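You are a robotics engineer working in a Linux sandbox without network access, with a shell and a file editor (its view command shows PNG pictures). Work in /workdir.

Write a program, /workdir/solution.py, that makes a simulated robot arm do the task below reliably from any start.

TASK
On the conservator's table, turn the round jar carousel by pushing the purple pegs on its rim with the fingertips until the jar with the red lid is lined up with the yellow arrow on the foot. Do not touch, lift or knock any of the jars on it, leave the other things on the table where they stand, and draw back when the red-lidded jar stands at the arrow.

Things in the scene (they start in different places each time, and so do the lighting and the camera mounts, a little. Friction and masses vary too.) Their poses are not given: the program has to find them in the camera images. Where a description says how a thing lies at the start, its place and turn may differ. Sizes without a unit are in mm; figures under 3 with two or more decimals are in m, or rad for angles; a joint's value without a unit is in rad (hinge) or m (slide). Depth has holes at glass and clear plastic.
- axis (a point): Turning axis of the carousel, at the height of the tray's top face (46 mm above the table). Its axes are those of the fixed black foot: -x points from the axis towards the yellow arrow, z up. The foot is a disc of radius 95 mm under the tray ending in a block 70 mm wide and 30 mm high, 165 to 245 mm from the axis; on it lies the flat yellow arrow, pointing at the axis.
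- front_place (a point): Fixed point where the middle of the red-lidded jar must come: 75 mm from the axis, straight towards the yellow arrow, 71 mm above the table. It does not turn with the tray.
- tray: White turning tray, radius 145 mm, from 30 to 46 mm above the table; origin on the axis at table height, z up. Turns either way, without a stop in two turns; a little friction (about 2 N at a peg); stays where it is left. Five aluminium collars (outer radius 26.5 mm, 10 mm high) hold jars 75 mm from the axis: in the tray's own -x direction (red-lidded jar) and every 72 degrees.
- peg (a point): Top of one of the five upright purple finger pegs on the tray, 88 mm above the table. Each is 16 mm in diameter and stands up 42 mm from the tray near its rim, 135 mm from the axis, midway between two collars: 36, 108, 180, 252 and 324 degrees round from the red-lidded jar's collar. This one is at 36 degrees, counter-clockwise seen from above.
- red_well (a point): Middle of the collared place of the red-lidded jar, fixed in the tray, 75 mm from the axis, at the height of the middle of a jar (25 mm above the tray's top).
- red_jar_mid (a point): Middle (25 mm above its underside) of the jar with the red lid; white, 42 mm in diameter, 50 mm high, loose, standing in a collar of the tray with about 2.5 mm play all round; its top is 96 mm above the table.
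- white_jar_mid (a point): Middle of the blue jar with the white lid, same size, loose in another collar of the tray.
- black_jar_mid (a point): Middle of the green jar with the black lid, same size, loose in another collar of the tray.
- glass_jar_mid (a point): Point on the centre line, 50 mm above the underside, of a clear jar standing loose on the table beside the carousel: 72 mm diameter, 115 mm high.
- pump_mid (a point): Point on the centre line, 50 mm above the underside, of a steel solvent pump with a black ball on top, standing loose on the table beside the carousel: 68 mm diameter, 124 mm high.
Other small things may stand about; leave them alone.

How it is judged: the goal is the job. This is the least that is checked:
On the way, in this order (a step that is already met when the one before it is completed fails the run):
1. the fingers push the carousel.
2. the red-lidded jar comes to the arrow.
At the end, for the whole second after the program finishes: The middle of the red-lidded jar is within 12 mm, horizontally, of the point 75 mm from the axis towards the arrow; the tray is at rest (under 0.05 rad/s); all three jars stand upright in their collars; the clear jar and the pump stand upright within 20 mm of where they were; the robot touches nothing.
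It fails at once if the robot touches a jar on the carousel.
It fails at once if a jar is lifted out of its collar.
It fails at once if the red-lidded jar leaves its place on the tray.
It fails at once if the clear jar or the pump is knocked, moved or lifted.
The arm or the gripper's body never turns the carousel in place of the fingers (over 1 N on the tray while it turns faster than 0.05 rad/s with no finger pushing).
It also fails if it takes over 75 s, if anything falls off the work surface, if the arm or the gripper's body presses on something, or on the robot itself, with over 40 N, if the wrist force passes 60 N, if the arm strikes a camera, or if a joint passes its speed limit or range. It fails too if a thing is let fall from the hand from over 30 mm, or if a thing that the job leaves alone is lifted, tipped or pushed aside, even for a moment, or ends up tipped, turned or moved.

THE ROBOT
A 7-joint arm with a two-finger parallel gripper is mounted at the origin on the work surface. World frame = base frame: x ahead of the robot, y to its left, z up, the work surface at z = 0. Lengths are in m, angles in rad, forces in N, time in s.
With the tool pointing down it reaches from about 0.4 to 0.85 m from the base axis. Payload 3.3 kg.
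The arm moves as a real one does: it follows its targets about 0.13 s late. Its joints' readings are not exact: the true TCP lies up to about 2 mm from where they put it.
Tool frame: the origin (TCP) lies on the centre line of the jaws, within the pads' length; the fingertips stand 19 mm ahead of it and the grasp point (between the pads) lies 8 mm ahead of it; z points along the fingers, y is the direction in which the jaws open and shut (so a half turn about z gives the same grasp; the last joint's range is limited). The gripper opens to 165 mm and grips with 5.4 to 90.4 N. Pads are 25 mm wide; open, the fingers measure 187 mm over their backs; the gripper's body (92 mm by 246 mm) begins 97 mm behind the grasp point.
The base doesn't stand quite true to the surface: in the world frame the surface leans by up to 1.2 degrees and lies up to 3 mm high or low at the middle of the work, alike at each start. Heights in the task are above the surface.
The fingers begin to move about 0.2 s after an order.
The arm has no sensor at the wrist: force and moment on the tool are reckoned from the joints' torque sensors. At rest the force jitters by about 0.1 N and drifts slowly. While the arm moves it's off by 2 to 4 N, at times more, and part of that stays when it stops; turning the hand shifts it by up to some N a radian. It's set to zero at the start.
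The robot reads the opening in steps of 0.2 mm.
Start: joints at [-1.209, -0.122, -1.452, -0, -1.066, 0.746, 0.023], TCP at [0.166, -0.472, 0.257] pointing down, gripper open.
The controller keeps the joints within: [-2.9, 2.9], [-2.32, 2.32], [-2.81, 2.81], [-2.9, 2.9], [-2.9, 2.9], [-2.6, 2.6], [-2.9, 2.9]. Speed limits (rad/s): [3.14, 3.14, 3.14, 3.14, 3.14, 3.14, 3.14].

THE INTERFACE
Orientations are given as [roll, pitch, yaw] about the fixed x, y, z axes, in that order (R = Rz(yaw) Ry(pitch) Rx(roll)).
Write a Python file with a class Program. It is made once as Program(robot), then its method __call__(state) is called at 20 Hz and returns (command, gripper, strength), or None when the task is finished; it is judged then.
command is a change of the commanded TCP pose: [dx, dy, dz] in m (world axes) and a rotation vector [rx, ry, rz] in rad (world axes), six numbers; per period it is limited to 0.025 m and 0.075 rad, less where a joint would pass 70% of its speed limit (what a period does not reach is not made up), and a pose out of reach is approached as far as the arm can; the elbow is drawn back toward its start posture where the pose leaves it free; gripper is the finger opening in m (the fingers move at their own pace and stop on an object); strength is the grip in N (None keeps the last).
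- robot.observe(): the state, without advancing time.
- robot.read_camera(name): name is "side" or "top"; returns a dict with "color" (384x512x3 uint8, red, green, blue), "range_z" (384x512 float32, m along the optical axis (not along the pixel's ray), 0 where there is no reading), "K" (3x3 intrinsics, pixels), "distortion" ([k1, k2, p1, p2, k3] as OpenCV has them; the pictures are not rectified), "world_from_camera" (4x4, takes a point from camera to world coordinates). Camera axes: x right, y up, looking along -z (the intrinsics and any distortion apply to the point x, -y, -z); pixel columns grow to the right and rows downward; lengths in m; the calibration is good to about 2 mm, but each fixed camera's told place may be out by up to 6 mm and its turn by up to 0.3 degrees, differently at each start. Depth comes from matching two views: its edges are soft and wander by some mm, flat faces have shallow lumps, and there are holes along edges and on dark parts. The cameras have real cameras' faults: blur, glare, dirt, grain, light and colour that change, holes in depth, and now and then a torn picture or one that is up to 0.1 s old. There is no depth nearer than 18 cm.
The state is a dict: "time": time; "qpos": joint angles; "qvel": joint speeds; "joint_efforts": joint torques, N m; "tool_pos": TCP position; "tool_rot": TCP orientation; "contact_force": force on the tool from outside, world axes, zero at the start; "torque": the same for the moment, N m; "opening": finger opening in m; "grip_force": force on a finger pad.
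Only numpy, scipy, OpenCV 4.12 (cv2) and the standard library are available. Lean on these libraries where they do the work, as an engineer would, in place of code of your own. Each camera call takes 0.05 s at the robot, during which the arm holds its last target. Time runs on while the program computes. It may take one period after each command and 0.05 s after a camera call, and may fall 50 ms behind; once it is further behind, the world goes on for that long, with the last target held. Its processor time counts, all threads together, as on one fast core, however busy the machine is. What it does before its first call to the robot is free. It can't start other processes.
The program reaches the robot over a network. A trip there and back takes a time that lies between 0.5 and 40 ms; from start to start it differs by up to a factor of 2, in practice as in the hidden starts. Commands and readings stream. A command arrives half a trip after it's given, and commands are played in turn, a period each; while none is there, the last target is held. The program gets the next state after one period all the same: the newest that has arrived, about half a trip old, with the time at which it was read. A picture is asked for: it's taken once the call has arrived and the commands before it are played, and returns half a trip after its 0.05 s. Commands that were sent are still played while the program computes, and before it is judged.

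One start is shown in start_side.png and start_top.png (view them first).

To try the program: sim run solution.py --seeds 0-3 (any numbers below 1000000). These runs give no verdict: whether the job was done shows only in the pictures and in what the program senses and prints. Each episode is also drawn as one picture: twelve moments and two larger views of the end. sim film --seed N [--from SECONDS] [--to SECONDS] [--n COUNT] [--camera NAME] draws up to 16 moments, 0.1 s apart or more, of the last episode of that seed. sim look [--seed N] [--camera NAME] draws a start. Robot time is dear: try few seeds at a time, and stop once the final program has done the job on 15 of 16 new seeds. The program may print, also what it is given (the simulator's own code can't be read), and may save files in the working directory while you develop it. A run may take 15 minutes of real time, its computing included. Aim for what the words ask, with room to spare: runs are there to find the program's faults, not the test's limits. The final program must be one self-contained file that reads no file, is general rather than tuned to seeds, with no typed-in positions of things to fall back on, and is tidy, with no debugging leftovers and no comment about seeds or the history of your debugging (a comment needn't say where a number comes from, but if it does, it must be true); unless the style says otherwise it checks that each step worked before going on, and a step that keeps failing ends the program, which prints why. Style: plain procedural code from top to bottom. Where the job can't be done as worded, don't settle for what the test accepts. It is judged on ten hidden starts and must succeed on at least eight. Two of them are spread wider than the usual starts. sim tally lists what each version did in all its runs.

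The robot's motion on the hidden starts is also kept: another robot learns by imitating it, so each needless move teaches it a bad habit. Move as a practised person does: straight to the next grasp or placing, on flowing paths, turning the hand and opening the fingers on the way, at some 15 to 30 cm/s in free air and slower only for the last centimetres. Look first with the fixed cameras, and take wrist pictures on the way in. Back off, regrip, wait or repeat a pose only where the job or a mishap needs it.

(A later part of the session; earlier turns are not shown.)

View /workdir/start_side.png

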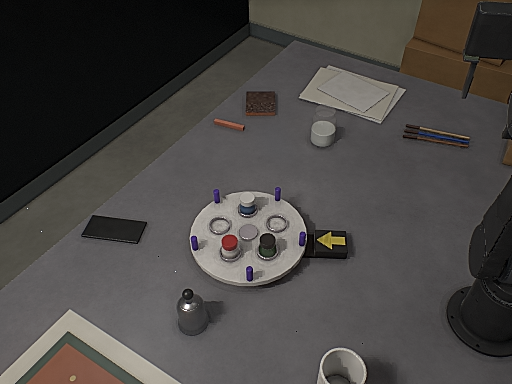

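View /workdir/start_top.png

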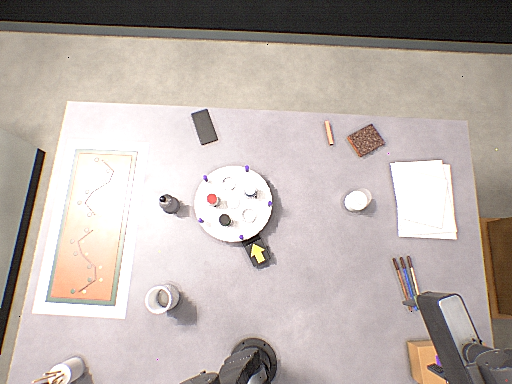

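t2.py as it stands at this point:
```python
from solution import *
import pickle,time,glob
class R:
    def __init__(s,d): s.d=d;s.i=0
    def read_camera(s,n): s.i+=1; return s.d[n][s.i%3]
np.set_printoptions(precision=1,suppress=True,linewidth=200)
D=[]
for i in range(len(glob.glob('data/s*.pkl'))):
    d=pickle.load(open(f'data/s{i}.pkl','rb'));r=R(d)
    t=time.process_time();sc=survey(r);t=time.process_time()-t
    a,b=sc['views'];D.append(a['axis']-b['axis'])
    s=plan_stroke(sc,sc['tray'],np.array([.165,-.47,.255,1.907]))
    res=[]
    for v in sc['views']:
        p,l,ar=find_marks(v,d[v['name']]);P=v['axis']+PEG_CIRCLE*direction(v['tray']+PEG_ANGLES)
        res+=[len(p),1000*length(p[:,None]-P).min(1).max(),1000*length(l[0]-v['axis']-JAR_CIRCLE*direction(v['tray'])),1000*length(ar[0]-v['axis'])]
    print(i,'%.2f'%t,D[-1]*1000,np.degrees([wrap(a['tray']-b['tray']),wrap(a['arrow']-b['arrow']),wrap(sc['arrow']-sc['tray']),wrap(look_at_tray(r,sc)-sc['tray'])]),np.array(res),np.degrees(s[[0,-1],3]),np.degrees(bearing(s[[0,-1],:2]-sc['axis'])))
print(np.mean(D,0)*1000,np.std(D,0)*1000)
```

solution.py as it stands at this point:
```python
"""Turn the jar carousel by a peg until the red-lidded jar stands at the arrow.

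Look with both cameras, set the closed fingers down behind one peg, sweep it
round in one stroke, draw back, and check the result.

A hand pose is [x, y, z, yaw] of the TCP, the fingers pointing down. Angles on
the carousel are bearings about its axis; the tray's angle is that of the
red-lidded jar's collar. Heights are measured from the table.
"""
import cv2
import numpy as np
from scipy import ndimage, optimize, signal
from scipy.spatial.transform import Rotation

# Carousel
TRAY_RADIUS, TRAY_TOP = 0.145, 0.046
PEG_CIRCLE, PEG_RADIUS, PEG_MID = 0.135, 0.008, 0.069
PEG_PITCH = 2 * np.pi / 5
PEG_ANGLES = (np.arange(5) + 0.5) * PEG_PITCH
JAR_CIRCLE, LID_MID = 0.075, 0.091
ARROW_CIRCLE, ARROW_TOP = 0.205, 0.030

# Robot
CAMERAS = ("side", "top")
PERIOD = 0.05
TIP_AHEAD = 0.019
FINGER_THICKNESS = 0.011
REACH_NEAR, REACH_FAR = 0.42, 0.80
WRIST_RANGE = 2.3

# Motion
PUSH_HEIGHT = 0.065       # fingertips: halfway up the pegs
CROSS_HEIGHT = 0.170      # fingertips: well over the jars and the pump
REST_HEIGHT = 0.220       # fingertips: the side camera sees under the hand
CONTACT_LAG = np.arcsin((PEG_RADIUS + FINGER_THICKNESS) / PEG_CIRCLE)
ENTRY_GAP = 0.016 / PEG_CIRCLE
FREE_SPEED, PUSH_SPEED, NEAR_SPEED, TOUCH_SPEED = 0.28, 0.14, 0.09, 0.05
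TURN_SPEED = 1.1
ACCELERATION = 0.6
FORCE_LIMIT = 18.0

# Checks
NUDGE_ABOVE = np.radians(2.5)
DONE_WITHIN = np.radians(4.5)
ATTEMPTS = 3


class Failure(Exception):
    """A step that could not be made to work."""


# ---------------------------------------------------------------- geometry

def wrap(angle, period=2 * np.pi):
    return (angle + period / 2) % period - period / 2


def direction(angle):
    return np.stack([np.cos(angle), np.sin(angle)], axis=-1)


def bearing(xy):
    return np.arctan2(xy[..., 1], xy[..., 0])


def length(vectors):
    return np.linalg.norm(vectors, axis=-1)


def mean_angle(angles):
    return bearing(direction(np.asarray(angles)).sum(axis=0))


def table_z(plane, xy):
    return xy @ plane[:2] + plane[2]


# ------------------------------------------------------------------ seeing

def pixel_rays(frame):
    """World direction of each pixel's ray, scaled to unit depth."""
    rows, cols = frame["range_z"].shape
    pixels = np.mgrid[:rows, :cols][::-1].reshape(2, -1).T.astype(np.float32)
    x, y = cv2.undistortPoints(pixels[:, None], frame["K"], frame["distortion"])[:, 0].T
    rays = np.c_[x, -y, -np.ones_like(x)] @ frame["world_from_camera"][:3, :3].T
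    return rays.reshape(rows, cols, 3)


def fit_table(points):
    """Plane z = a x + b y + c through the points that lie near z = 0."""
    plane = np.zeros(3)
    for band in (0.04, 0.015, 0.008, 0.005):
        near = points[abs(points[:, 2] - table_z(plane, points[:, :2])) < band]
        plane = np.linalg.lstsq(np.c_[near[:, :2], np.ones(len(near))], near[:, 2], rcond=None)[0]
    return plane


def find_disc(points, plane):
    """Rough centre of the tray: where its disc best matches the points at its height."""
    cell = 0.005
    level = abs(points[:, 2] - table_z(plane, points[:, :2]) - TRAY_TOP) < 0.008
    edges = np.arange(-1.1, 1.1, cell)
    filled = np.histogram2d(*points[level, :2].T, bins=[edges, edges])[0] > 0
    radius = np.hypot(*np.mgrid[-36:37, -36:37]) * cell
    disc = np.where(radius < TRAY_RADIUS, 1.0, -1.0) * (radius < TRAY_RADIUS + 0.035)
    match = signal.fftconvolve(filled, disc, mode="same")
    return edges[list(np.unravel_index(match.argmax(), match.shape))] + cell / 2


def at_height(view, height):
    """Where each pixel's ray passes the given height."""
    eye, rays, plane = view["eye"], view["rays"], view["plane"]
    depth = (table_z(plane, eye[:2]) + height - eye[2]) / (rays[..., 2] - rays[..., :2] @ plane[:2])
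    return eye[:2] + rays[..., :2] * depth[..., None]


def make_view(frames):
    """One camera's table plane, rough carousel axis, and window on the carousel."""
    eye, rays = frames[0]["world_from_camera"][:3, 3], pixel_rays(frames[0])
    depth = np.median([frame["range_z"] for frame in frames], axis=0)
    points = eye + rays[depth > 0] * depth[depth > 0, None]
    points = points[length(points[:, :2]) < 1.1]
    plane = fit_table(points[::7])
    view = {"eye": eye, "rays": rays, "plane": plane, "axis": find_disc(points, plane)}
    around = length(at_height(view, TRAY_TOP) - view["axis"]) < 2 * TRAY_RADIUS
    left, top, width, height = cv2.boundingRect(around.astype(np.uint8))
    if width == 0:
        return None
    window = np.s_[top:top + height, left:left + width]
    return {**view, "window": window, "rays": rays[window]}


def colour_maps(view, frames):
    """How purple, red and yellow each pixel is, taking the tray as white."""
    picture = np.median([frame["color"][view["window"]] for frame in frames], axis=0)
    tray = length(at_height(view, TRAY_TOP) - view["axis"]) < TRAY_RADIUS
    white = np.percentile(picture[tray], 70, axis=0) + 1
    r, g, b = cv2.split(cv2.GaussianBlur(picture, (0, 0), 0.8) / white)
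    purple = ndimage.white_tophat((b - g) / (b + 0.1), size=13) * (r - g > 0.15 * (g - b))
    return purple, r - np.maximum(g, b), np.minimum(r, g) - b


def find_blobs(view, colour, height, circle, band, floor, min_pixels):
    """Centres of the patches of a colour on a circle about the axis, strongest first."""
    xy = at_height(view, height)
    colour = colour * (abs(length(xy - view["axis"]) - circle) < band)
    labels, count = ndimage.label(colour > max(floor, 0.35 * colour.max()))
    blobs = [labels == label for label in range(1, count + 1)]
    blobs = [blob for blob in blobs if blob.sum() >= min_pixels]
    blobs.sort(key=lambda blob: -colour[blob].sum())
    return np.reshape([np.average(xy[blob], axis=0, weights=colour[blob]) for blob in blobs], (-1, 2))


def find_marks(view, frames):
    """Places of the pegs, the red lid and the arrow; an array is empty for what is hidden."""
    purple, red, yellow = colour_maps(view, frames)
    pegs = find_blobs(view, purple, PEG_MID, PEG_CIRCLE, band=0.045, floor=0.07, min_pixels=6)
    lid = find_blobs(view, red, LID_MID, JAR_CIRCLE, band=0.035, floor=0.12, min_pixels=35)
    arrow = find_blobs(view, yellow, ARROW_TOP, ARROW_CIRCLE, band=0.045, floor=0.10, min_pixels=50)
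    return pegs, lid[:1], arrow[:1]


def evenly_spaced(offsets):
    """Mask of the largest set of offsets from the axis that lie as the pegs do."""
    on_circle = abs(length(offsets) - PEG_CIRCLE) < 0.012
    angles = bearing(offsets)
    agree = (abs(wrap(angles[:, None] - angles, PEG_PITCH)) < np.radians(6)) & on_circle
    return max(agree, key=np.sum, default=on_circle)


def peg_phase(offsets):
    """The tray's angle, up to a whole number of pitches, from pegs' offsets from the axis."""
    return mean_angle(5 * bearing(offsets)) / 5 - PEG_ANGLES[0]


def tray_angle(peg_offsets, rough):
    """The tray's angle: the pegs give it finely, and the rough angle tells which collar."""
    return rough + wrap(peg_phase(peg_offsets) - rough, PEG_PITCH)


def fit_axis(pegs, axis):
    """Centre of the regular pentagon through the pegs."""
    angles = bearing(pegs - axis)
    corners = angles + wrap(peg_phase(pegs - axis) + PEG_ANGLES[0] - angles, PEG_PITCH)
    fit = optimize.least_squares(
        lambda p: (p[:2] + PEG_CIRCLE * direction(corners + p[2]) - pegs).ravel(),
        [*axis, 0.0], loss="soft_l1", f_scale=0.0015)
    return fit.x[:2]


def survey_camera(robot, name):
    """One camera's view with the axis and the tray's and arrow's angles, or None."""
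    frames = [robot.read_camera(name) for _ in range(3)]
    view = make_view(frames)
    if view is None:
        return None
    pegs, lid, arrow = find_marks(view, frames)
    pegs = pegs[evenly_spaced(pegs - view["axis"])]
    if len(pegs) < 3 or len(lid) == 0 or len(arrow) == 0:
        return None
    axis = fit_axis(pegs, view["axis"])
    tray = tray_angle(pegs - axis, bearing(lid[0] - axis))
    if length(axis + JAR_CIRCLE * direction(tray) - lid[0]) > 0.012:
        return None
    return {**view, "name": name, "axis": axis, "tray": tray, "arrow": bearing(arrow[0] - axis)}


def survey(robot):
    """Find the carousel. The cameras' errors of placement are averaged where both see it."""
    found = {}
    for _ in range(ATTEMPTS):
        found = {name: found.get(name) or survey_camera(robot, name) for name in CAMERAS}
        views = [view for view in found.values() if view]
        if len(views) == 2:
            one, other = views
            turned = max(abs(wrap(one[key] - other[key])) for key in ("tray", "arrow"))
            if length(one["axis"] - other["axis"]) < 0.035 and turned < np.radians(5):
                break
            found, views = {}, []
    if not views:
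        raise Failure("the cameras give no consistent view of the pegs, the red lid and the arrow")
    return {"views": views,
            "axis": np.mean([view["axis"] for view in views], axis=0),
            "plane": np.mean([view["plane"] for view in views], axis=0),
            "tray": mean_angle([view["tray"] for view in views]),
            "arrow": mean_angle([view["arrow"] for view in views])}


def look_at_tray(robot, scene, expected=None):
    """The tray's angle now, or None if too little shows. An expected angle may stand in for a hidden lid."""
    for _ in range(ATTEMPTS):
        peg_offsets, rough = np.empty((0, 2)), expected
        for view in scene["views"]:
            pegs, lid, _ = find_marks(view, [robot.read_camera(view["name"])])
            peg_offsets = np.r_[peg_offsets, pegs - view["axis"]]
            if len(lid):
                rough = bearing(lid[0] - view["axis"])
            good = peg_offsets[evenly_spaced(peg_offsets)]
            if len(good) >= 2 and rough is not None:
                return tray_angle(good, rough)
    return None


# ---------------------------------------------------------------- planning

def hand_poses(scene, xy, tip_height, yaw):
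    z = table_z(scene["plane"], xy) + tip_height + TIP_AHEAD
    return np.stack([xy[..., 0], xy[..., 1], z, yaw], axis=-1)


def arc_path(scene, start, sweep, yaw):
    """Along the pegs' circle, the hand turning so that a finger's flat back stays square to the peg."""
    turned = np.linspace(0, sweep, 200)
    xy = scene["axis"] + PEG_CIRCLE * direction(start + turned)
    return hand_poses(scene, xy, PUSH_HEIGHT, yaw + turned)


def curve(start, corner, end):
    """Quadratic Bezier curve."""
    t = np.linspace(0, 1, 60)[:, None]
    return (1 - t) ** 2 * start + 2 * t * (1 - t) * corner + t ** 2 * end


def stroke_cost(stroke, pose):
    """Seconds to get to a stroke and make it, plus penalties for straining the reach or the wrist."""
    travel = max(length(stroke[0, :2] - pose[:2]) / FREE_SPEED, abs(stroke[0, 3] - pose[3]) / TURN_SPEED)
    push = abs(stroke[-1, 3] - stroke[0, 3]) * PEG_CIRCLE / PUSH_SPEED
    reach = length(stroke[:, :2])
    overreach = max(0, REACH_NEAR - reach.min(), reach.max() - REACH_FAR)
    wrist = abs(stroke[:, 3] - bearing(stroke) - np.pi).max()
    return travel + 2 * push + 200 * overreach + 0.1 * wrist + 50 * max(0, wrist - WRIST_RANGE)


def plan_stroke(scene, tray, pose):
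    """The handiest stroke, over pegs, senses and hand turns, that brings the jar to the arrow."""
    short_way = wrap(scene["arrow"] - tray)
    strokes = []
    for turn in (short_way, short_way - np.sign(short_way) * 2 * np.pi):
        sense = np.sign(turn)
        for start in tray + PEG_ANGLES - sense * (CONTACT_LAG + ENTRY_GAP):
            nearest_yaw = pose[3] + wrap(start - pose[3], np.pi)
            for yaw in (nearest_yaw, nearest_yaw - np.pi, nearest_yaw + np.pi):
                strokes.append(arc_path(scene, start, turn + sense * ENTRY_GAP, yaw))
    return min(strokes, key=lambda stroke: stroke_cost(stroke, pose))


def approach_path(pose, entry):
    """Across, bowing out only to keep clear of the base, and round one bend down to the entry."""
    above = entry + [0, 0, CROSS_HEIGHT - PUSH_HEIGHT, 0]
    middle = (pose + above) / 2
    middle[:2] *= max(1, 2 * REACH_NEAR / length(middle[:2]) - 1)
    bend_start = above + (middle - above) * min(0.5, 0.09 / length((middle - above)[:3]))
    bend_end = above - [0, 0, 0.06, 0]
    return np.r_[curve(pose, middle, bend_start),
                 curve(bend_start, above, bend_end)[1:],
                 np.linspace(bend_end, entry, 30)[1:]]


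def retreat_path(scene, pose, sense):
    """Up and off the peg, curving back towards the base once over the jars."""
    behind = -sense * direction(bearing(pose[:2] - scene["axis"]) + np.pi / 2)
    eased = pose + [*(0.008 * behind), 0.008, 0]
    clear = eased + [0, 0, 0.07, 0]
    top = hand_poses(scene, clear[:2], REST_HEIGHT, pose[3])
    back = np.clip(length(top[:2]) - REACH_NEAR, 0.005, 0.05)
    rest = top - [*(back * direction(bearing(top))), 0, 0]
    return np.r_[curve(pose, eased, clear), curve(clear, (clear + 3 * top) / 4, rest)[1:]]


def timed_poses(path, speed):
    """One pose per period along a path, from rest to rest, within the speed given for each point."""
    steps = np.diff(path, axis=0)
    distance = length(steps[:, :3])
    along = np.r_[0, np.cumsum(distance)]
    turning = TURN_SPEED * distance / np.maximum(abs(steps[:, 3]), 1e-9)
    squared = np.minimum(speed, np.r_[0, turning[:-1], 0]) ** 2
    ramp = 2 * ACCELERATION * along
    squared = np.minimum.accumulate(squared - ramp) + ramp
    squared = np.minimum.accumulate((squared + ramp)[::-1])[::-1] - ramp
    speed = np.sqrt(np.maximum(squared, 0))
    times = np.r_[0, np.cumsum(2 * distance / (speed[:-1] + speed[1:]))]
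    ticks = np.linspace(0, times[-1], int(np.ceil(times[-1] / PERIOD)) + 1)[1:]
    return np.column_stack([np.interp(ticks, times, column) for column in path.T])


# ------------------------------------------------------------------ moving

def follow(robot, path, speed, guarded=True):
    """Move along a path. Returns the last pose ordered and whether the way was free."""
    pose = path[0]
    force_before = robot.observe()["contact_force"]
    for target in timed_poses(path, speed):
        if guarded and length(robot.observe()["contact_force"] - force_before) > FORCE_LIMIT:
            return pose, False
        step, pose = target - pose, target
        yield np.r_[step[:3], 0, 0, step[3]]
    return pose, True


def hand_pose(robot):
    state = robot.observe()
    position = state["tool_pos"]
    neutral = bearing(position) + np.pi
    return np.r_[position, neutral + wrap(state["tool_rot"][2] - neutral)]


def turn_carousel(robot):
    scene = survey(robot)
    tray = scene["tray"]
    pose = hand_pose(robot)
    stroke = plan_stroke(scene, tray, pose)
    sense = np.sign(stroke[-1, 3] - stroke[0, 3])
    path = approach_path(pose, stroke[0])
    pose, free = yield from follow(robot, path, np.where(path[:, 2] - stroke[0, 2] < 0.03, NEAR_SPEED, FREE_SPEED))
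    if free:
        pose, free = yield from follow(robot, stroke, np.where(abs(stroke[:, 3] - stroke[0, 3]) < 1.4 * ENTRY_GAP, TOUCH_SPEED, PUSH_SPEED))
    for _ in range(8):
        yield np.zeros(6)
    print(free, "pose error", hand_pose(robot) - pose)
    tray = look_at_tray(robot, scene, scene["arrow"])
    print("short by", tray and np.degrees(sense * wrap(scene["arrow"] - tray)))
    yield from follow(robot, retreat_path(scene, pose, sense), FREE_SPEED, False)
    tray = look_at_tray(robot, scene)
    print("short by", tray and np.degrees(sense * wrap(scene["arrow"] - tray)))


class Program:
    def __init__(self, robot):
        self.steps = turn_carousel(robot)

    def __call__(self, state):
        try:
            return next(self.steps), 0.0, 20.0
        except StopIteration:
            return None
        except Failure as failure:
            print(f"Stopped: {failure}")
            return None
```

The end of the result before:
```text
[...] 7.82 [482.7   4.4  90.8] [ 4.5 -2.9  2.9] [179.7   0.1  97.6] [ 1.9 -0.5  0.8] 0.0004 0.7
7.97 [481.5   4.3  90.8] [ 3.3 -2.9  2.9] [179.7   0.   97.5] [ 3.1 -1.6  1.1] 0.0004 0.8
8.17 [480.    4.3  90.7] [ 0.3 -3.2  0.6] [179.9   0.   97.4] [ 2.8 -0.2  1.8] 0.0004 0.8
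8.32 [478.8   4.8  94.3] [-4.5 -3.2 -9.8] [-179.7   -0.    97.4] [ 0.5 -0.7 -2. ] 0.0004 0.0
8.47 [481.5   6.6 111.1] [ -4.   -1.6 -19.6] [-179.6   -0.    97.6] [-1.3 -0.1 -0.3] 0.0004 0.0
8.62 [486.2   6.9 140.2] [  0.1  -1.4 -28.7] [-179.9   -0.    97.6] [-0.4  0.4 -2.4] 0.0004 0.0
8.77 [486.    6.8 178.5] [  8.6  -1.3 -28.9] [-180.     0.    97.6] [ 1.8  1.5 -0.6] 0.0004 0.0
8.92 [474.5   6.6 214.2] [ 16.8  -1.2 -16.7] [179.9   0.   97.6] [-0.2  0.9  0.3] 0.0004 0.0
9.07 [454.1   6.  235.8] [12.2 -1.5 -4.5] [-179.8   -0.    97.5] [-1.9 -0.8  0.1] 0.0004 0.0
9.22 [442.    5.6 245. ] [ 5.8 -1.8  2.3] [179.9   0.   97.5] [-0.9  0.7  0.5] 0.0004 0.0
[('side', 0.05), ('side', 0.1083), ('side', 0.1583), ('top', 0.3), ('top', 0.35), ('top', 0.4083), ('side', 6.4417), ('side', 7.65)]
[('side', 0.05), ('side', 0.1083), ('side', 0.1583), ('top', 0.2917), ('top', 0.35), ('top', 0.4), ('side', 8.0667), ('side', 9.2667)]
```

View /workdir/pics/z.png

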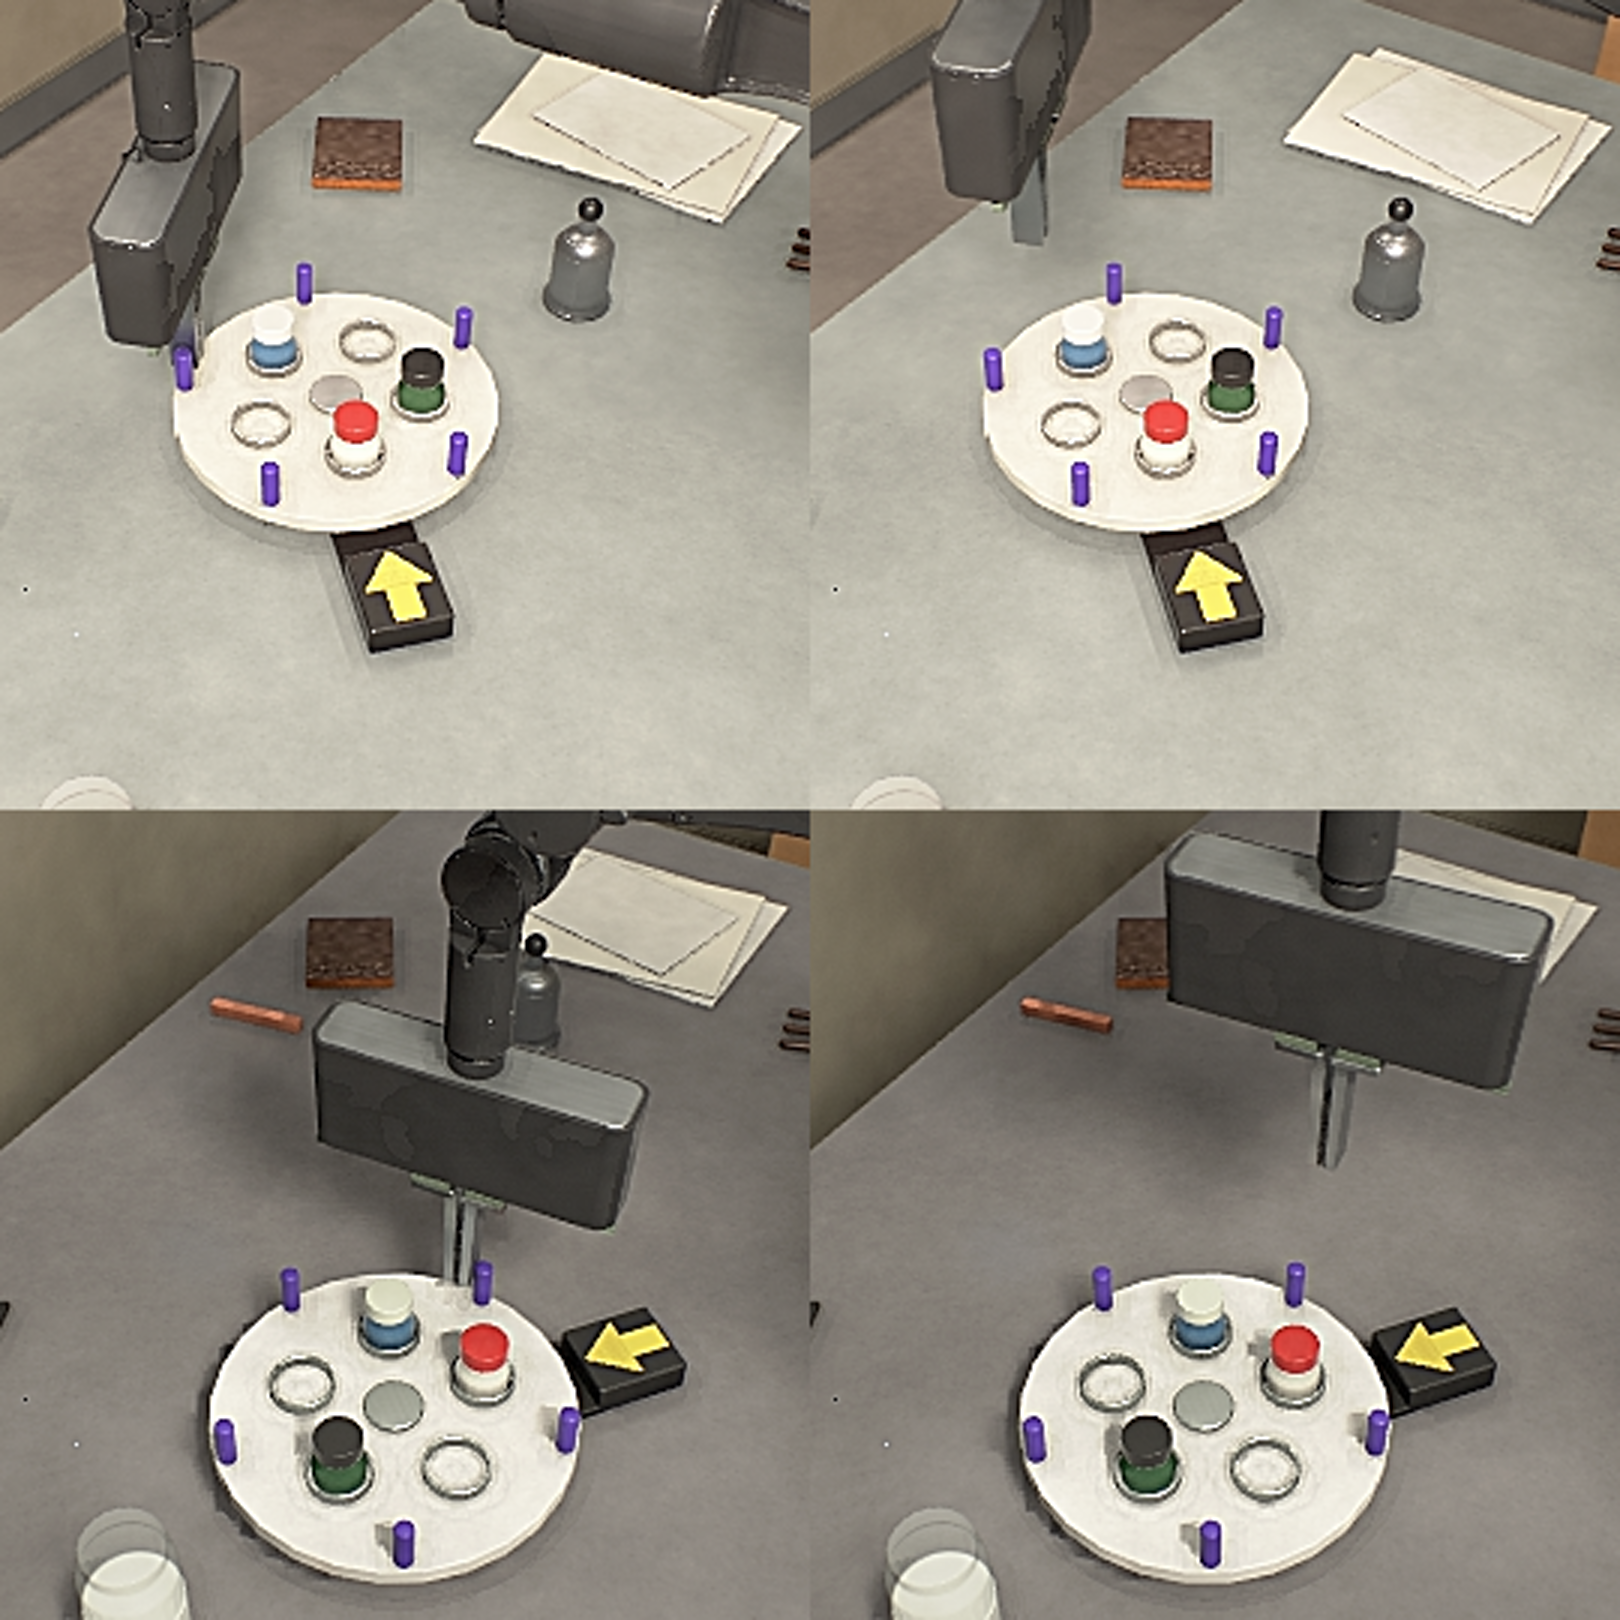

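```bash
cd /workdir; python3 - <<'E'
s=open('solution.py').read()
a=s.index('def survey_camera');b=s.index('# ---------------------------------------------------------------- planning')
s=s[:a]+'''def survey_camera(robot, name):
    """One camera's view, with the axis and the marks' offsets from it; None if the pegs don't show."""
    frames = [robot.read_camera(name) for _ in range(3)]
    view = make_view(frames)
    if view is None:
        return None
    pegs, lid, arrow = find_marks(view, frames)
    pegs = pegs[evenly_spaced(pegs - view["axis"])]
    if len(pegs) < 3:
        return None
    axis = fit_axis(pegs, view["axis"])
    return {**view, "name": name, "axis": axis,
            "pegs": pegs - axis, "lid": lid - axis, "arrow": arrow - axis}


def merge_views(views):
    """Average the views, and with them the cameras' errors; None if a mark is missing or they disagree."""
    pegs, lids, arrows, axes, planes = (
        np.vstack([view[key] for view in views]) for key in ("pegs", "lid", "arrow", "axis", "plane"))
    if len(lids) == 0 or len(arrows) == 0:
        return None
    axis = axes.mean(axis=0)
    tray = tray_angle(pegs, mean_angle(bearing(lids)))
    arrow = mean_angle(bearing(arrows))
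    if (length(axes - axis).max() > 0.018
            or length(lids - JAR_CIRCLE * direction(tray)).max() > 0.015
            or abs(wrap(bearing(arrows) - arrow)).max() > np.radians(2.5)):
        return None
    return {"views": views, "axis": axis, "plane": planes.mean(axis=0), "tray": tray, "arrow": arrow}


def survey(robot):
    """Find the carousel with both cameras, or on the last attempt with either."""
    for attempt in range(1, ATTEMPTS + 1):
        views = [view for name in CAMERAS if (view := survey_camera(robot, name))]
        needed = len(CAMERAS) if attempt < ATTEMPTS else 1
        if len(views) >= needed and (scene := merge_views(views)):
            return scene
    raise Failure("the cameras give no consistent view of the pegs, the red lid and the arrow")


def look_at_tray(robot, scene, rough):
    """The tray's angle now, or None if too little shows. A rough angle, if any, stands in for a hidden lid."""
    for attempt in range(1, ATTEMPTS + 1):
        needed = 3 if attempt < ATTEMPTS else 2
        offsets = np.empty((0, 2))
        for view in scene["views"]:
            pegs, lid, _ = find_marks(view, [robot.read_camera(view["name"])])
            offsets = np.r_[offsets, pegs - view["axis"]]
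            if len(lid):
                rough = bearing(lid[0] - view["axis"])
            good = offsets[evenly_spaced(offsets)]
            if len(good) >= needed and rough is not None:
                return tray_angle(good, rough)
    return None


'''+s[b:]
a=s.index('def follow(');b=s.index('class Program')
s=s[:a]+'''def hand_pose(robot):
    state = robot.observe()
    neutral_yaw = bearing(state["tool_pos"]) + np.pi
    return np.r_[state["tool_pos"], neutral_yaw + wrap(state["tool_rot"][2] - neutral_yaw)]


def off_path(path, position):
    """How far a position lies to the side of a path; lag along the path doesn't count."""
    nearest = length(path[:-1, :3] - position).argmin()
    ahead, offset = path[nearest + 1, :3] - path[nearest, :3], position - path[nearest, :3]
    return offset - ahead * (offset @ ahead) / (ahead @ ahead)


def follow(robot, path, speed, guarded=True):
    """Move along a path. Returns the last pose ordered and whether the way was free.

    The force reading drifts as the arm moves, so only a quick change counts as an obstacle.
    """
    pose, forces = path[0], deque(maxlen=12)
    for target in timed_poses(path, speed):
        state = robot.observe()
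        forces.append(state["contact_force"])
        stray = off_path(path, state["tool_pos"])
        if guarded and (length(forces[-1] - forces[0]) > FORCE_LIMIT or length(stray) > STRAY_LIMIT):
            return pose, False
        step, pose = target - pose, target
        yield np.r_[step[:3] - STRAY_GAIN * stray, 0, 0, step[3]]
    return pose, True


def reach_behind_peg(robot, pose, entry):
    path = approach_path(pose, entry)
    low = path[:, 2] - entry[2] < 0.03
    return (yield from follow(robot, path, np.where(low, NEAR_SPEED, FREE_SPEED)))


def push_peg(robot, scene, stroke, sense):
    """Make the stroke, look, and push on if the jar is a little short.

    Returns the pose and the tray's angle, which is None if the way was blocked or the tray is hidden.
    """
    meeting = abs(stroke[:, 3] - stroke[0, 3]) < 1.4 * ENTRY_GAP
    speed = np.where(meeting, TOUCH_SPEED, PUSH_SPEED)
    for _ in range(2):
        pose, free = yield from follow(robot, stroke, speed)
        if not free:
            print("The push was blocked.")
            return pose, None
        yield from np.zeros((SETTLE_PERIODS, 6))
        tray = look_at_tray(robot, scene, scene["arrow"])
        if tray is None or not NUDGE_FROM < sense * turn_left(scene, tray) < NUDGE_UP_TO:
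            break
        stroke = arc_path(scene, bearing(pose[:2] - scene["axis"]), turn_left(scene, tray), pose[3])
        speed = TOUCH_SPEED
    return pose, tray


def turn_carousel(robot):
    """The whole job; yields one arm command per period."""
    scene = survey(robot)
    tray, pose = scene["tray"], hand_pose(robot)
    for _ in range(ATTEMPTS):
        stroke = plan_stroke(scene, tray, pose)
        sense = np.sign(stroke[-1, 3] - stroke[0, 3])

        pose, free = yield from reach_behind_peg(robot, pose, stroke[0])
        if free:
            pose, tray = yield from push_peg(robot, scene, stroke, sense)
        else:
            print("The fingers did not get down behind the peg.")

        pose, _ = yield from follow(robot, retreat_path(scene, pose, sense), FREE_SPEED, guarded=False)
        tray = look_at_tray(robot, scene, tray)
        if length(robot.observe()["tool_pos"] - pose[:3]) > 0.03:
            raise Failure("the arm did not draw back as ordered")
        if tray is None:
            raise Failure("the tray cannot be seen to check where the jar stands")
        error = abs(turn_left(scene, tray))
        print(f"The red-lidded jar stands {np.degrees(error):.1f} degrees from the arrow.")
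        if error < DONE_WITHIN:
            return
    raise Failure(f"the red-lidded jar is not at the arrow after {ATTEMPTS} attempts")


'''+s[b:]
s=s.replace('turn_left','turn_to_go')
s=s.replace('def hand_poses(','''def turn_to_go(scene, tray):
    return wrap(scene["arrow"] - tray)


def poses_over_table(''').replace('hand_poses(','poses_over_table(').replace('short_way = wrap(scene["arrow"] - tray)','short_way = turn_to_go(scene, tray)')
s=s.replace('import cv2','from collections import deque\n\nimport cv2')
s=s.replace('''FORCE_LIMIT = 18.0

# Checks
NUDGE_ABOVE = np.radians(2.5)
''','''STRAY_GAIN = 0.06         # share of the sideways error taken out per period
SETTLE_PERIODS = 5
GRIP = 20.0

# Checks
FORCE_LIMIT = 14.0
STRAY_LIMIT = 0.02
NUDGE_FROM, NUDGE_UP_TO = np.radians([3.5, 15])
''').replace('0.0, 20.0','0.0, GRIP')
s=s.replace('''REST_HEIGHT, pose[3])
''','''REST_HEIGHT, pose[3])
    top[2] = max(top[2], clear[2] + 0.02)
''')
s=s.replace("PEG_CIRCLE) < 0.012","PEG_CIRCLE) < 0.014")
s=s.replace("PEG_CIRCLE, PEG_RADIUS, PEG_MID = 0.135, 0.008, 0.069","PEG_CIRCLE, PEG_RADIUS = 0.135, 0.008").replace("JAR_CIRCLE, LID_MID = 0.075, 0.091","JAR_CIRCLE = 0.075").replace("ARROW_TOP = 0.205, 0.030\n","ARROW_TOP = 0.205, 0.030\nPEG_MID, LID_MID = 0.069, 0.091    # heights of the middles of their patches of colour\n")
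open('solution.py','w').write(s)
E
cat > t4.py <<'E'
from solution import *
import pickle,glob
# torn pictures and single-frame scatter
for f in sorted(glob.glob('data/s*.pkl')):
    d=pickle.load(open(f,'rb'))
    class R:
        i=0
        def read_camera(s,n): s.i+=1; return d[n][s.i%3]
    sc=survey(R());o=[]
    for v in sc['views']:
        for fr in d[v['name']]:
            p,l,a=find_marks(v,[fr]);p=p-v['axis'];p=p[evenly_spaced(p)]
            o.append('%d%d%d %5.2f'%(len(p),len(l),len(a),np.degrees(tray_angle(p,sc['tray'])-sc['tray'])))
    print(f,o)
E
python3 t4.py
cat >> tail.txt <<'E'
_look=look_at_tray
def look_at_tray(robot,scene,rough):
    n=len(robot.frames);t=_look(robot,scene,rough)
    print('look frames',len(robot.frames)-n,'to go',t and round(np.degrees(turn_to_go(scene,t)),2));return t
_plan=plan_stroke
def plan_stroke(scene,tray,pose):
    s=_plan(scene,tray,pose);r=length(s[:,:2]);v=scene['views']
    print('axis',scene['axis'].round(3),'cams differ',((v[0]['axis']-v[-1]['axis'])*1000).round(1),[(len(x['pegs']),len(x['lid']),len(x['arrow'])) for x in v],'turn',round(np.degrees(s[-1,3]-s[0,3])),'reach',r.min().round(3),r.max().round(3));return s
E
cat solution.py tail.txt > dev.py; sim run dev.py --seeds 8-11
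```

```text
data/s0.pkl ['511  0.21', '511  0.21', '511  0.24', '411 -0.22', '411 -0.25', '411 -0.23']
data/s1.pkl ['511 -0.01', '511 -0.01', '511 -0.03', '511  0.01', '511 -0.08', '511  0.02']
data/s10.pkl ['511  0.15', '511  0.15', '511  0.13', '511 -0.13', '511 -0.16', '511 -0.15']
data/s11.pkl ['511  0.02', '511 -0.01', '511  0.00', '511  0.01', '511 -0.08', '411  0.02']
data/s2.pkl ['511  0.04', '511  0.04', '511  0.06', '511 -0.14', '511 -0.00', '511 -0.09']
data/s3.pkl ['511 -0.07', '511 -0.07', '511 -0.05', '511  0.02', '511  0.05', '511  0.01']
data/s4.pkl ['511  0.21', '511  0.19', '511  0.03', '511 -0.17', '511 -0.20', '511 -0.18']
data/s5.pkl ['511  0.17', '511  0.17', '511  0.17', '511 -0.17', '511 -0.18', '511 -0.17']
data/s6.pkl ['511 -0.15', '511 -0.10', '511 -0.15', '511  0.13', '511  0.16', '511  0.19']
data/s7.pkl ['511  0.07', '511  0.04', '511  0.04', '511 -0.08', '511 -0.02', '511 -0.03']
data/s8.pkl ['511  0.12', '511  0.08', '511  0.08', '511 -0.08', '511 -0.07', '511 -0.08']
data/s9.pkl ['511  0.17', '511  0.16', '511  0.17', '511 -0.20', '511 -0.16', '511 -0.23']
seed 8: ran (9.73 s, 0.16 s of it while the program computed)
  peaks (forces smoothed over 0.04 s; joint_speed as a share of its limit): {'wrist_N': 4.05, 'joint_speed': 0.35}
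  printed:
    axis [ 0.522 -0.014] cams differ [-4.6 -5. ] [(5, 1, 1), (5, 1, 1)] turn -151 reach 0.445 0.657
    look frames 1 to go -1.88
    look frames 1 to go -0.03
    The red-lidded jar stands 0.0 degrees from the arrow.
    FILE data/run_0.140595.pkl
    qmin [-1.21 -0.31 -1.87 -0.   -1.14  0.47 -0.27] qmax [ 0.06  0.31 -1.28  0.   -0.84  0.75  2.09]
seed 9: ran (7.73 s, 0.16 s of it while the program computed)
  peaks (forces smoothed over 0.04 s; joint_speed as a share of its limit): {'wrist_N': 3.47, 'joint_speed': 0.34}
  printed:
    axis [ 0.613 -0.017] cams differ [-8.3  8.2] [(5, 1, 1), (5, 1, 1)] turn 70 reach 0.521 0.676
    look frames 1 to go -2.27
    look frames 1 to go -2.52
    The red-lidded jar stands 2.5 degrees from the arrow.
    FILE data/run_0.138839.pkl
    qmin [-1.21 -0.26 -1.7  -0.   -1.11  0.53 -2.14] qmax [-0.18  0.36 -1.17  0.   -0.82  0.82  0.02]
seed 10: ran (7.57 s, 0.15 s of it while the program computed)
  peaks (forces smoothed over 0.04 s; joint_speed as a share of its limit): {'wrist_N': 4.01, 'joint_speed': 0.53}
  printed:
    axis [ 0.529 -0.151] cams differ [-3.3 11.7] [(5, 1, 1), (5, 1, 1)] turn 91 reach 0.466 0.655
    look frames 1 to go -0.57
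    look frames 1 to go -0.66
    The red-lidded jar stands 0.7 degrees from the arrow.
    FILE data/run_0.143072.pkl
    qmin [-1.21 -0.26 -1.82 -0.01 -1.1   0.49  0.02] qmax [-0.4   0.3  -1.22  0.   -0.83  0.8   2.15]
seed 11: ran (8.34 s, 0.16 s of it while the program computed)
  peaks (forces smoothed over 0.04 s; joint_speed as a share of its limit): {'wrist_N': 3.85, 'joint_speed': 0.3}
  printed:
    axis [ 0.539 -0.084] cams differ [8.7 3.4] [(5, 1, 1), (5, 1, 1)] turn -83 reach 0.565 0.68
    look frames 1 to go 0.76
    look frames 1 to go 1.82
    The red-lidded jar stands 1.8 degrees from the arrow.
    FILE data/run_0.132813.pkl
    qmin [-1.21 -0.17 -1.59 -0.   -1.08  0.55  0.02] qmax [-0.16  0.36 -1.2   0.   -0.82  0.78  1.33]
seed 8 drawn, picture: /workdir/pics/film_18_8.png
seed 9 drawn, picture: /workdir/pics/film_18_9.png
seed 10 drawn, picture: /workdir/pics/film_18_10.png
seed 11 drawn, picture: /workdir/pics/film_18_11.png
4 run
```

```bash
cd /workdir; cat > lg2.py <<'E'
import pickle,sys
from solution import *
np.set_printoptions(precision=1,suppress=True,linewidth=200)
for f in sys.argv[2:]:
    log,fr=pickle.load(open(f,'rb'));it=iter(fr)
    class R:
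        def read_camera(s,n): return next(it)[2]
        def observe(s): return log[0][0]
    sc=survey(R());st=plan_stroke(sc,sc['tray'],hand_pose(R()));se=np.sign(st[-1,3]-st[0,3])
    P=np.array([l[0]['tool_pos'] for l in log]);g=np.array([l[0]['grip_force'] for l in log]);F=np.array([l[0]['contact_force'] for l in log]);T=np.array([l[0]['time'] for l in log])
    a=bearing(P[:,:2]-sc['axis']);r=(length(P[:,:2]-sc['axis'])-.135)*1000;h=(P[:,2]-.019-table_z(sc['plane'],P[:,:2]))*1000
    e=se*wrap(a-bearing(st[-1,:2]-sc['axis']))*135;s0=se*wrap(a-bearing(st[0,:2]-sc['axis']))*135
    c=np.where((g>.3)&(h<100))[0]
    print(f,'contact after %.1f mm'%s0[c[0]],'held %.2f'%(len(c)/(c[-1]-c[0]+1)),'radial',np.array([r[c].min(),r[c].max()]),'h',np.array([h[c].min(),h[c].max()]),'max end %.1f'%e[c[-10:]].max(),'dF %.1f'%length(F[11:]-F[:-11]).max(),'gmax %.1f'%g[c].max(),'entry',np.array([s0[(h<92).argmax()],r[(h<92).argmax()]]))
    if sys.argv[1]=='v':
        for i in range(c[-1]-13,c[-1]+7): print('%.2f'%T[i],np.array([e[i],r[i],h[i],g[i]]),np.degrees(log[i][0]['tool_rot']))
E
python3 lg2.py v data/run_0.140595.pkl data/run_0.138839.pkl;python3 lg2.py q data/run_0.143072.pkl data/run_0.132813.pkl; sim film --seed 10 --from 2.4 --to 5.7 --n 12
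```

```text
data/run_0.140595.pkl contact after 13.6 mm held 1.00 radial [-0.8  3.2] h [63.8 66. ] max end 0.6 dF 5.6 gmax 1.4 entry [ 1.4 -0.3]
6.78 [-33.3   1.2  65.9   1.1] [179.4  -0.1  58.7]
6.83 [-26.4   1.1  65.9   1.1] [179.4  -0.1  55.8]
6.88 [-19.9   1.   65.9   1. ] [179.4  -0.1  53.2]
6.92 [-14.4   0.8  65.9   0.9] [179.5  -0.1  51. ]
6.97 [-10.2   0.7  66.    0.8] [179.5  -0.1  49.3]
7.03 [-7.4  0.7 65.9  0.7] [179.5  -0.1  48.2]
7.08 [-5.7  0.6 65.9  0.7] [179.5  -0.1  47.5]
7.12 [-4.7  0.4 65.8  0.8] [179.5  -0.1  47.2]
7.17 [-3.9  0.2 65.7  0.8] [179.5  -0.1  47.1]
7.22 [-3.2  0.  65.4  0.8] [179.6  -0.1  47.1]
7.33 [-1.5 -0.5 65.1  0.8] [179.7  -0.1  47.3]
7.38 [-0.7 -0.7 65.   0.7] [179.8  -0.   47.4]
7.43 [-0.1 -0.6 65.   0.8] [179.9  -0.   47.4]
7.48 [ 0.6 -0.6 65.7  0.7] [-180.     0.    47.2]
7.53 [ 0.9 -0.6 68.3  0.3] [-179.9    0.1   47.3]
7.58 [ 0.8 -0.7 72.6  0. ] [-179.7    0.1   47.4]
7.63 [ 0.9 -0.7 78.3  0. ] [-179.6    0.2   47.5]
7.68 [-0.2 -1.5 85.2  0. ] [-179.6    0.2   47.6]
7.73 [-1.8 -2.  93.8  0. ] [-179.6    0.1   47.6]
7.78 [ -3.4  -2.1 103.8   0. ] [-179.7    0.1   47.6]
data/run_0.138839.pkl contact after 19.2 mm held 1.00 radial [0.1 1.7] h [63.5 67. ] max end 0.7 dF 5.0 gmax 1.7 entry [0.7 0.9]
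4.67 [-37.5   1.1  63.9   1.3] [179.5   0.2 -83.8]
4.72 [-30.7   0.9  63.9   1.3] [179.5   0.2 -80.9]
4.78 [-24.1   0.7  63.8   1.3] [179.5   0.2 -78. ]
4.83 [-17.6   0.5  63.9   1.2] [179.5   0.2 -75.4]
4.88 [-11.8   0.2  63.9   1. ] [179.6   0.2 -73.2]
4.92 [-7.1  0.1 64.   0.8] [179.7   0.2 -71.4]
4.97 [-4.5  0.1 64.   0.8] [179.7   0.2 -70.3]
5.03 [-2.9  0.1 64.2  0.8] [179.7   0.2 -69.7]
5.08 [-1.9  0.2 64.7  0.8] [179.7   0.2 -69.3]
5.12 [-1.   0.3 65.3  0.8] [179.7   0.1 -69.2]
5.17 [-0.3  0.5 65.9  0.8] [179.8   0.1 -69.1]
5.28 [ 0.5  0.7 66.9  0.7] [179.9   0.  -69. ]
5.33 [ 0.7  0.7 67.   0.8] [179.9   0.  -69. ]
5.38 [ 0.7  0.7 67.   0.6] [179.9   0.  -69. ]
5.43 [ 0.7  0.8 68.1  0.2] [180.   0. -69.]
5.48 [ 0.5  0.6 70.7  0. ] [-180.   -0.  -69.]
5.53 [-0.2  0.3 75.1  0. ] [-179.9   -0.1  -68.9]
5.58 [-1.6  0.  80.9  0. ] [-180.    -0.   -68.9]
5.63 [-3.3 -0.4 88.2  0. ] [179.9   0.  -68.9]
5.68 [-4.6 -0.4 96.9  0. ] [179.9   0.  -68.9]
data/run_0.143072.pkl contact after 23.8 mm held 0.97 radial [-1.8  3.7] h [63.5 66.9] max end 0.2 dF 6.4 gmax 2.0 entry [-0.3  0.5]
data/run_0.132813.pkl contact after 18.2 mm held 1.00 radial [0.1 1.9] h [63.7 67.1] max end 1.4 dF 4.8 gmax 1.2 entry [0.7 0.1]
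picture: /workdir/pics/part_1_10.png
```

View /workdir/pics/part_1_10.png

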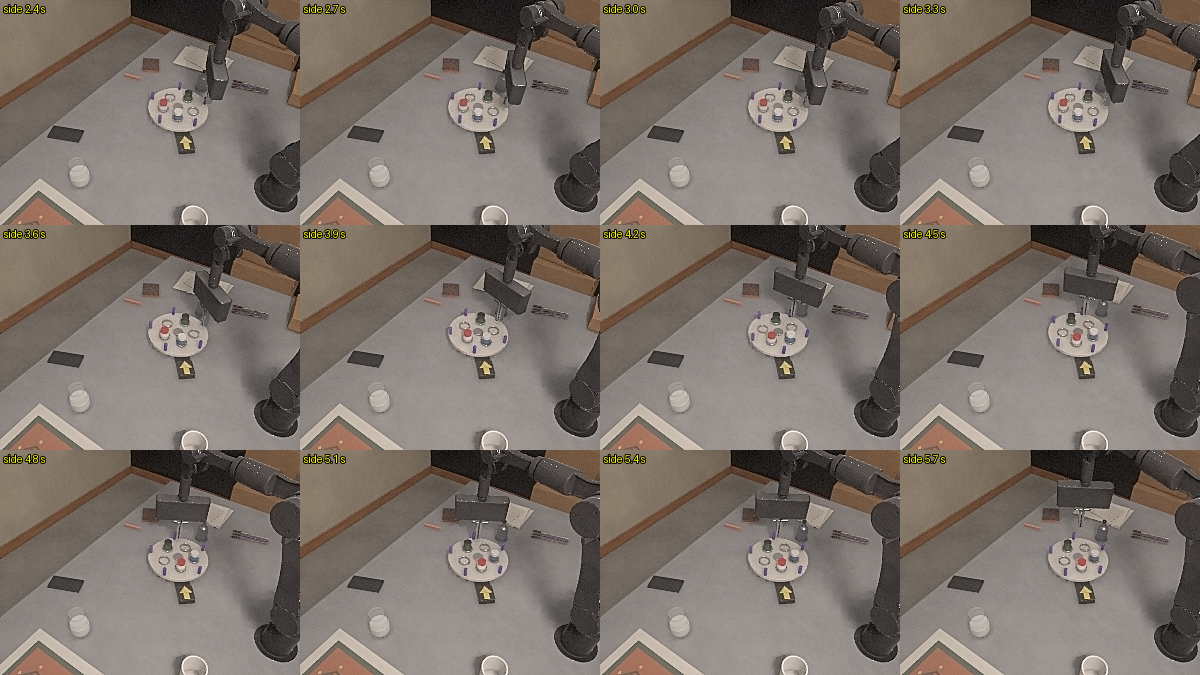

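```bash
cd /workdir; python3 - <<'E'
s=open('solution.py').read()
old=s[s.index('        tray = look_at_tray(robot, scene, scene["arrow"])'):s.index('    return pose, tray\n')]
s=s.replace(old,'''        ordered = bearing(pose[:2] - scene["axis"])
        arm_lag = wrap(ordered - bearing(hand_pose(robot)[:2] - scene["axis"]))
        tray = look_at_tray(robot, scene, scene["arrow"])
        if tray is None:
            break
        rest = turn_to_go(scene, tray + arm_lag)
        if not NUDGE_FROM < sense * rest < NUDGE_UP_TO:
            break
        stroke, speed = arc_path(scene, ordered, rest, pose[3]), TOUCH_SPEED
''')
s=s.replace('[3.5, 15]','[3, 15]').replace('1.4 * ENTRY_GAP','1.6 * ENTRY_GAP').replace('0.42, 0.80','0.40, 0.80').replace('WRIST_RANGE = 2.3','WRIST_RANGE = 2.5')
s=s.replace('''    """Seconds to get to a stroke and make it, plus penalties for straining the reach or the wrist."""
    travel = max(length(stroke[0, :2] - pose[:2]) / FREE_SPEED, abs(stroke[0, 3] - pose[3]) / TURN_SPEED)
''','''    """Effort to get to a stroke and make it, plus penalties for straining the reach or the wrist."""
    travel = length(stroke[0, :2] - pose[:2]) / FREE_SPEED + 0.4 * abs(stroke[0, 3] - pose[3]) / TURN_SPEED
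''').replace('+ 0.1 * wrist ','')
s=s.replace('turn + sense * ENTRY_GAP','turn + sense * (ENTRY_GAP - STOP_SHORT)').replace('ENTRY_GAP = 0.016 / PEG_CIRCLE\n','ENTRY_GAP = 0.016 / PEG_CIRCLE\nSTOP_SHORT = np.radians(0.8)    # too short is easier to mend than too far\n')
open('solution.py','w').write(s)
E
mk(){ cat solution.py tail.txt > $1; cat >> $1 <<E
_s=survey
def survey(robot):
    sc=_s(robot); $2; return sc
E
}
mk devA.py 'sc["axis"]=sc["axis"]+[-0.010,-0.004]'
mk devB.py 'sc["axis"]=sc["axis"]+[0.010,0.004]'
sim run devA.py --seeds 7; sim run devB.py --seeds 7
```

```text
seed 7: ran (8.62 s, 0.14 s of it while the program computed)
  peaks (forces smoothed over 0.04 s; joint_speed as a share of its limit): {'wrist_N': 4.3, 'joint_speed': 0.27}
  printed:
    axis [ 0.613 -0.003] cams differ [1.5 5.1] [(5, 1, 1), (5, 1, 1)] turn 96 reach 0.681 0.748
    look frames 1 to go -1.58
    look frames 1 to go -1.38
    The red-lidded jar stands 1.4 degrees from the arrow.
    FILE data/run_0.107249.pkl
    qmin [-1.21 -0.17 -1.53 -0.01 -1.08  0.68 -0.45] qmax [ 0.11  0.53 -0.97  0.   -0.76  0.91  0.97]
seed 7 drawn, picture: /workdir/pics/film_19_7.png
1 run
seed 7: ran (8.67 s, 0.14 s of it while the program computed)
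  peaks (forces smoothed over 0.04 s; joint_speed as a share of its limit): {'wrist_N': 3.82, 'joint_speed': 0.27}
  printed:
    axis [0.633 0.005] cams differ [1.5 5.1] [(5, 1, 1), (5, 1, 1)] turn 96 reach 0.699 0.768
    look frames 1 to go 1.81
    look frames 1 to go 1.41
    The red-lidded jar stands 1.4 degrees from the arrow.
    FILE data/run_0.107249.pkl
    qmin [-1.21 -0.17 -1.52 -0.   -1.08  0.7  -0.44] qmax [ 0.11  0.59 -0.89  0.   -0.75  0.95  0.98]
seed 7 drawn, picture: /workdir/pics/film_20_7.png
1 run
```

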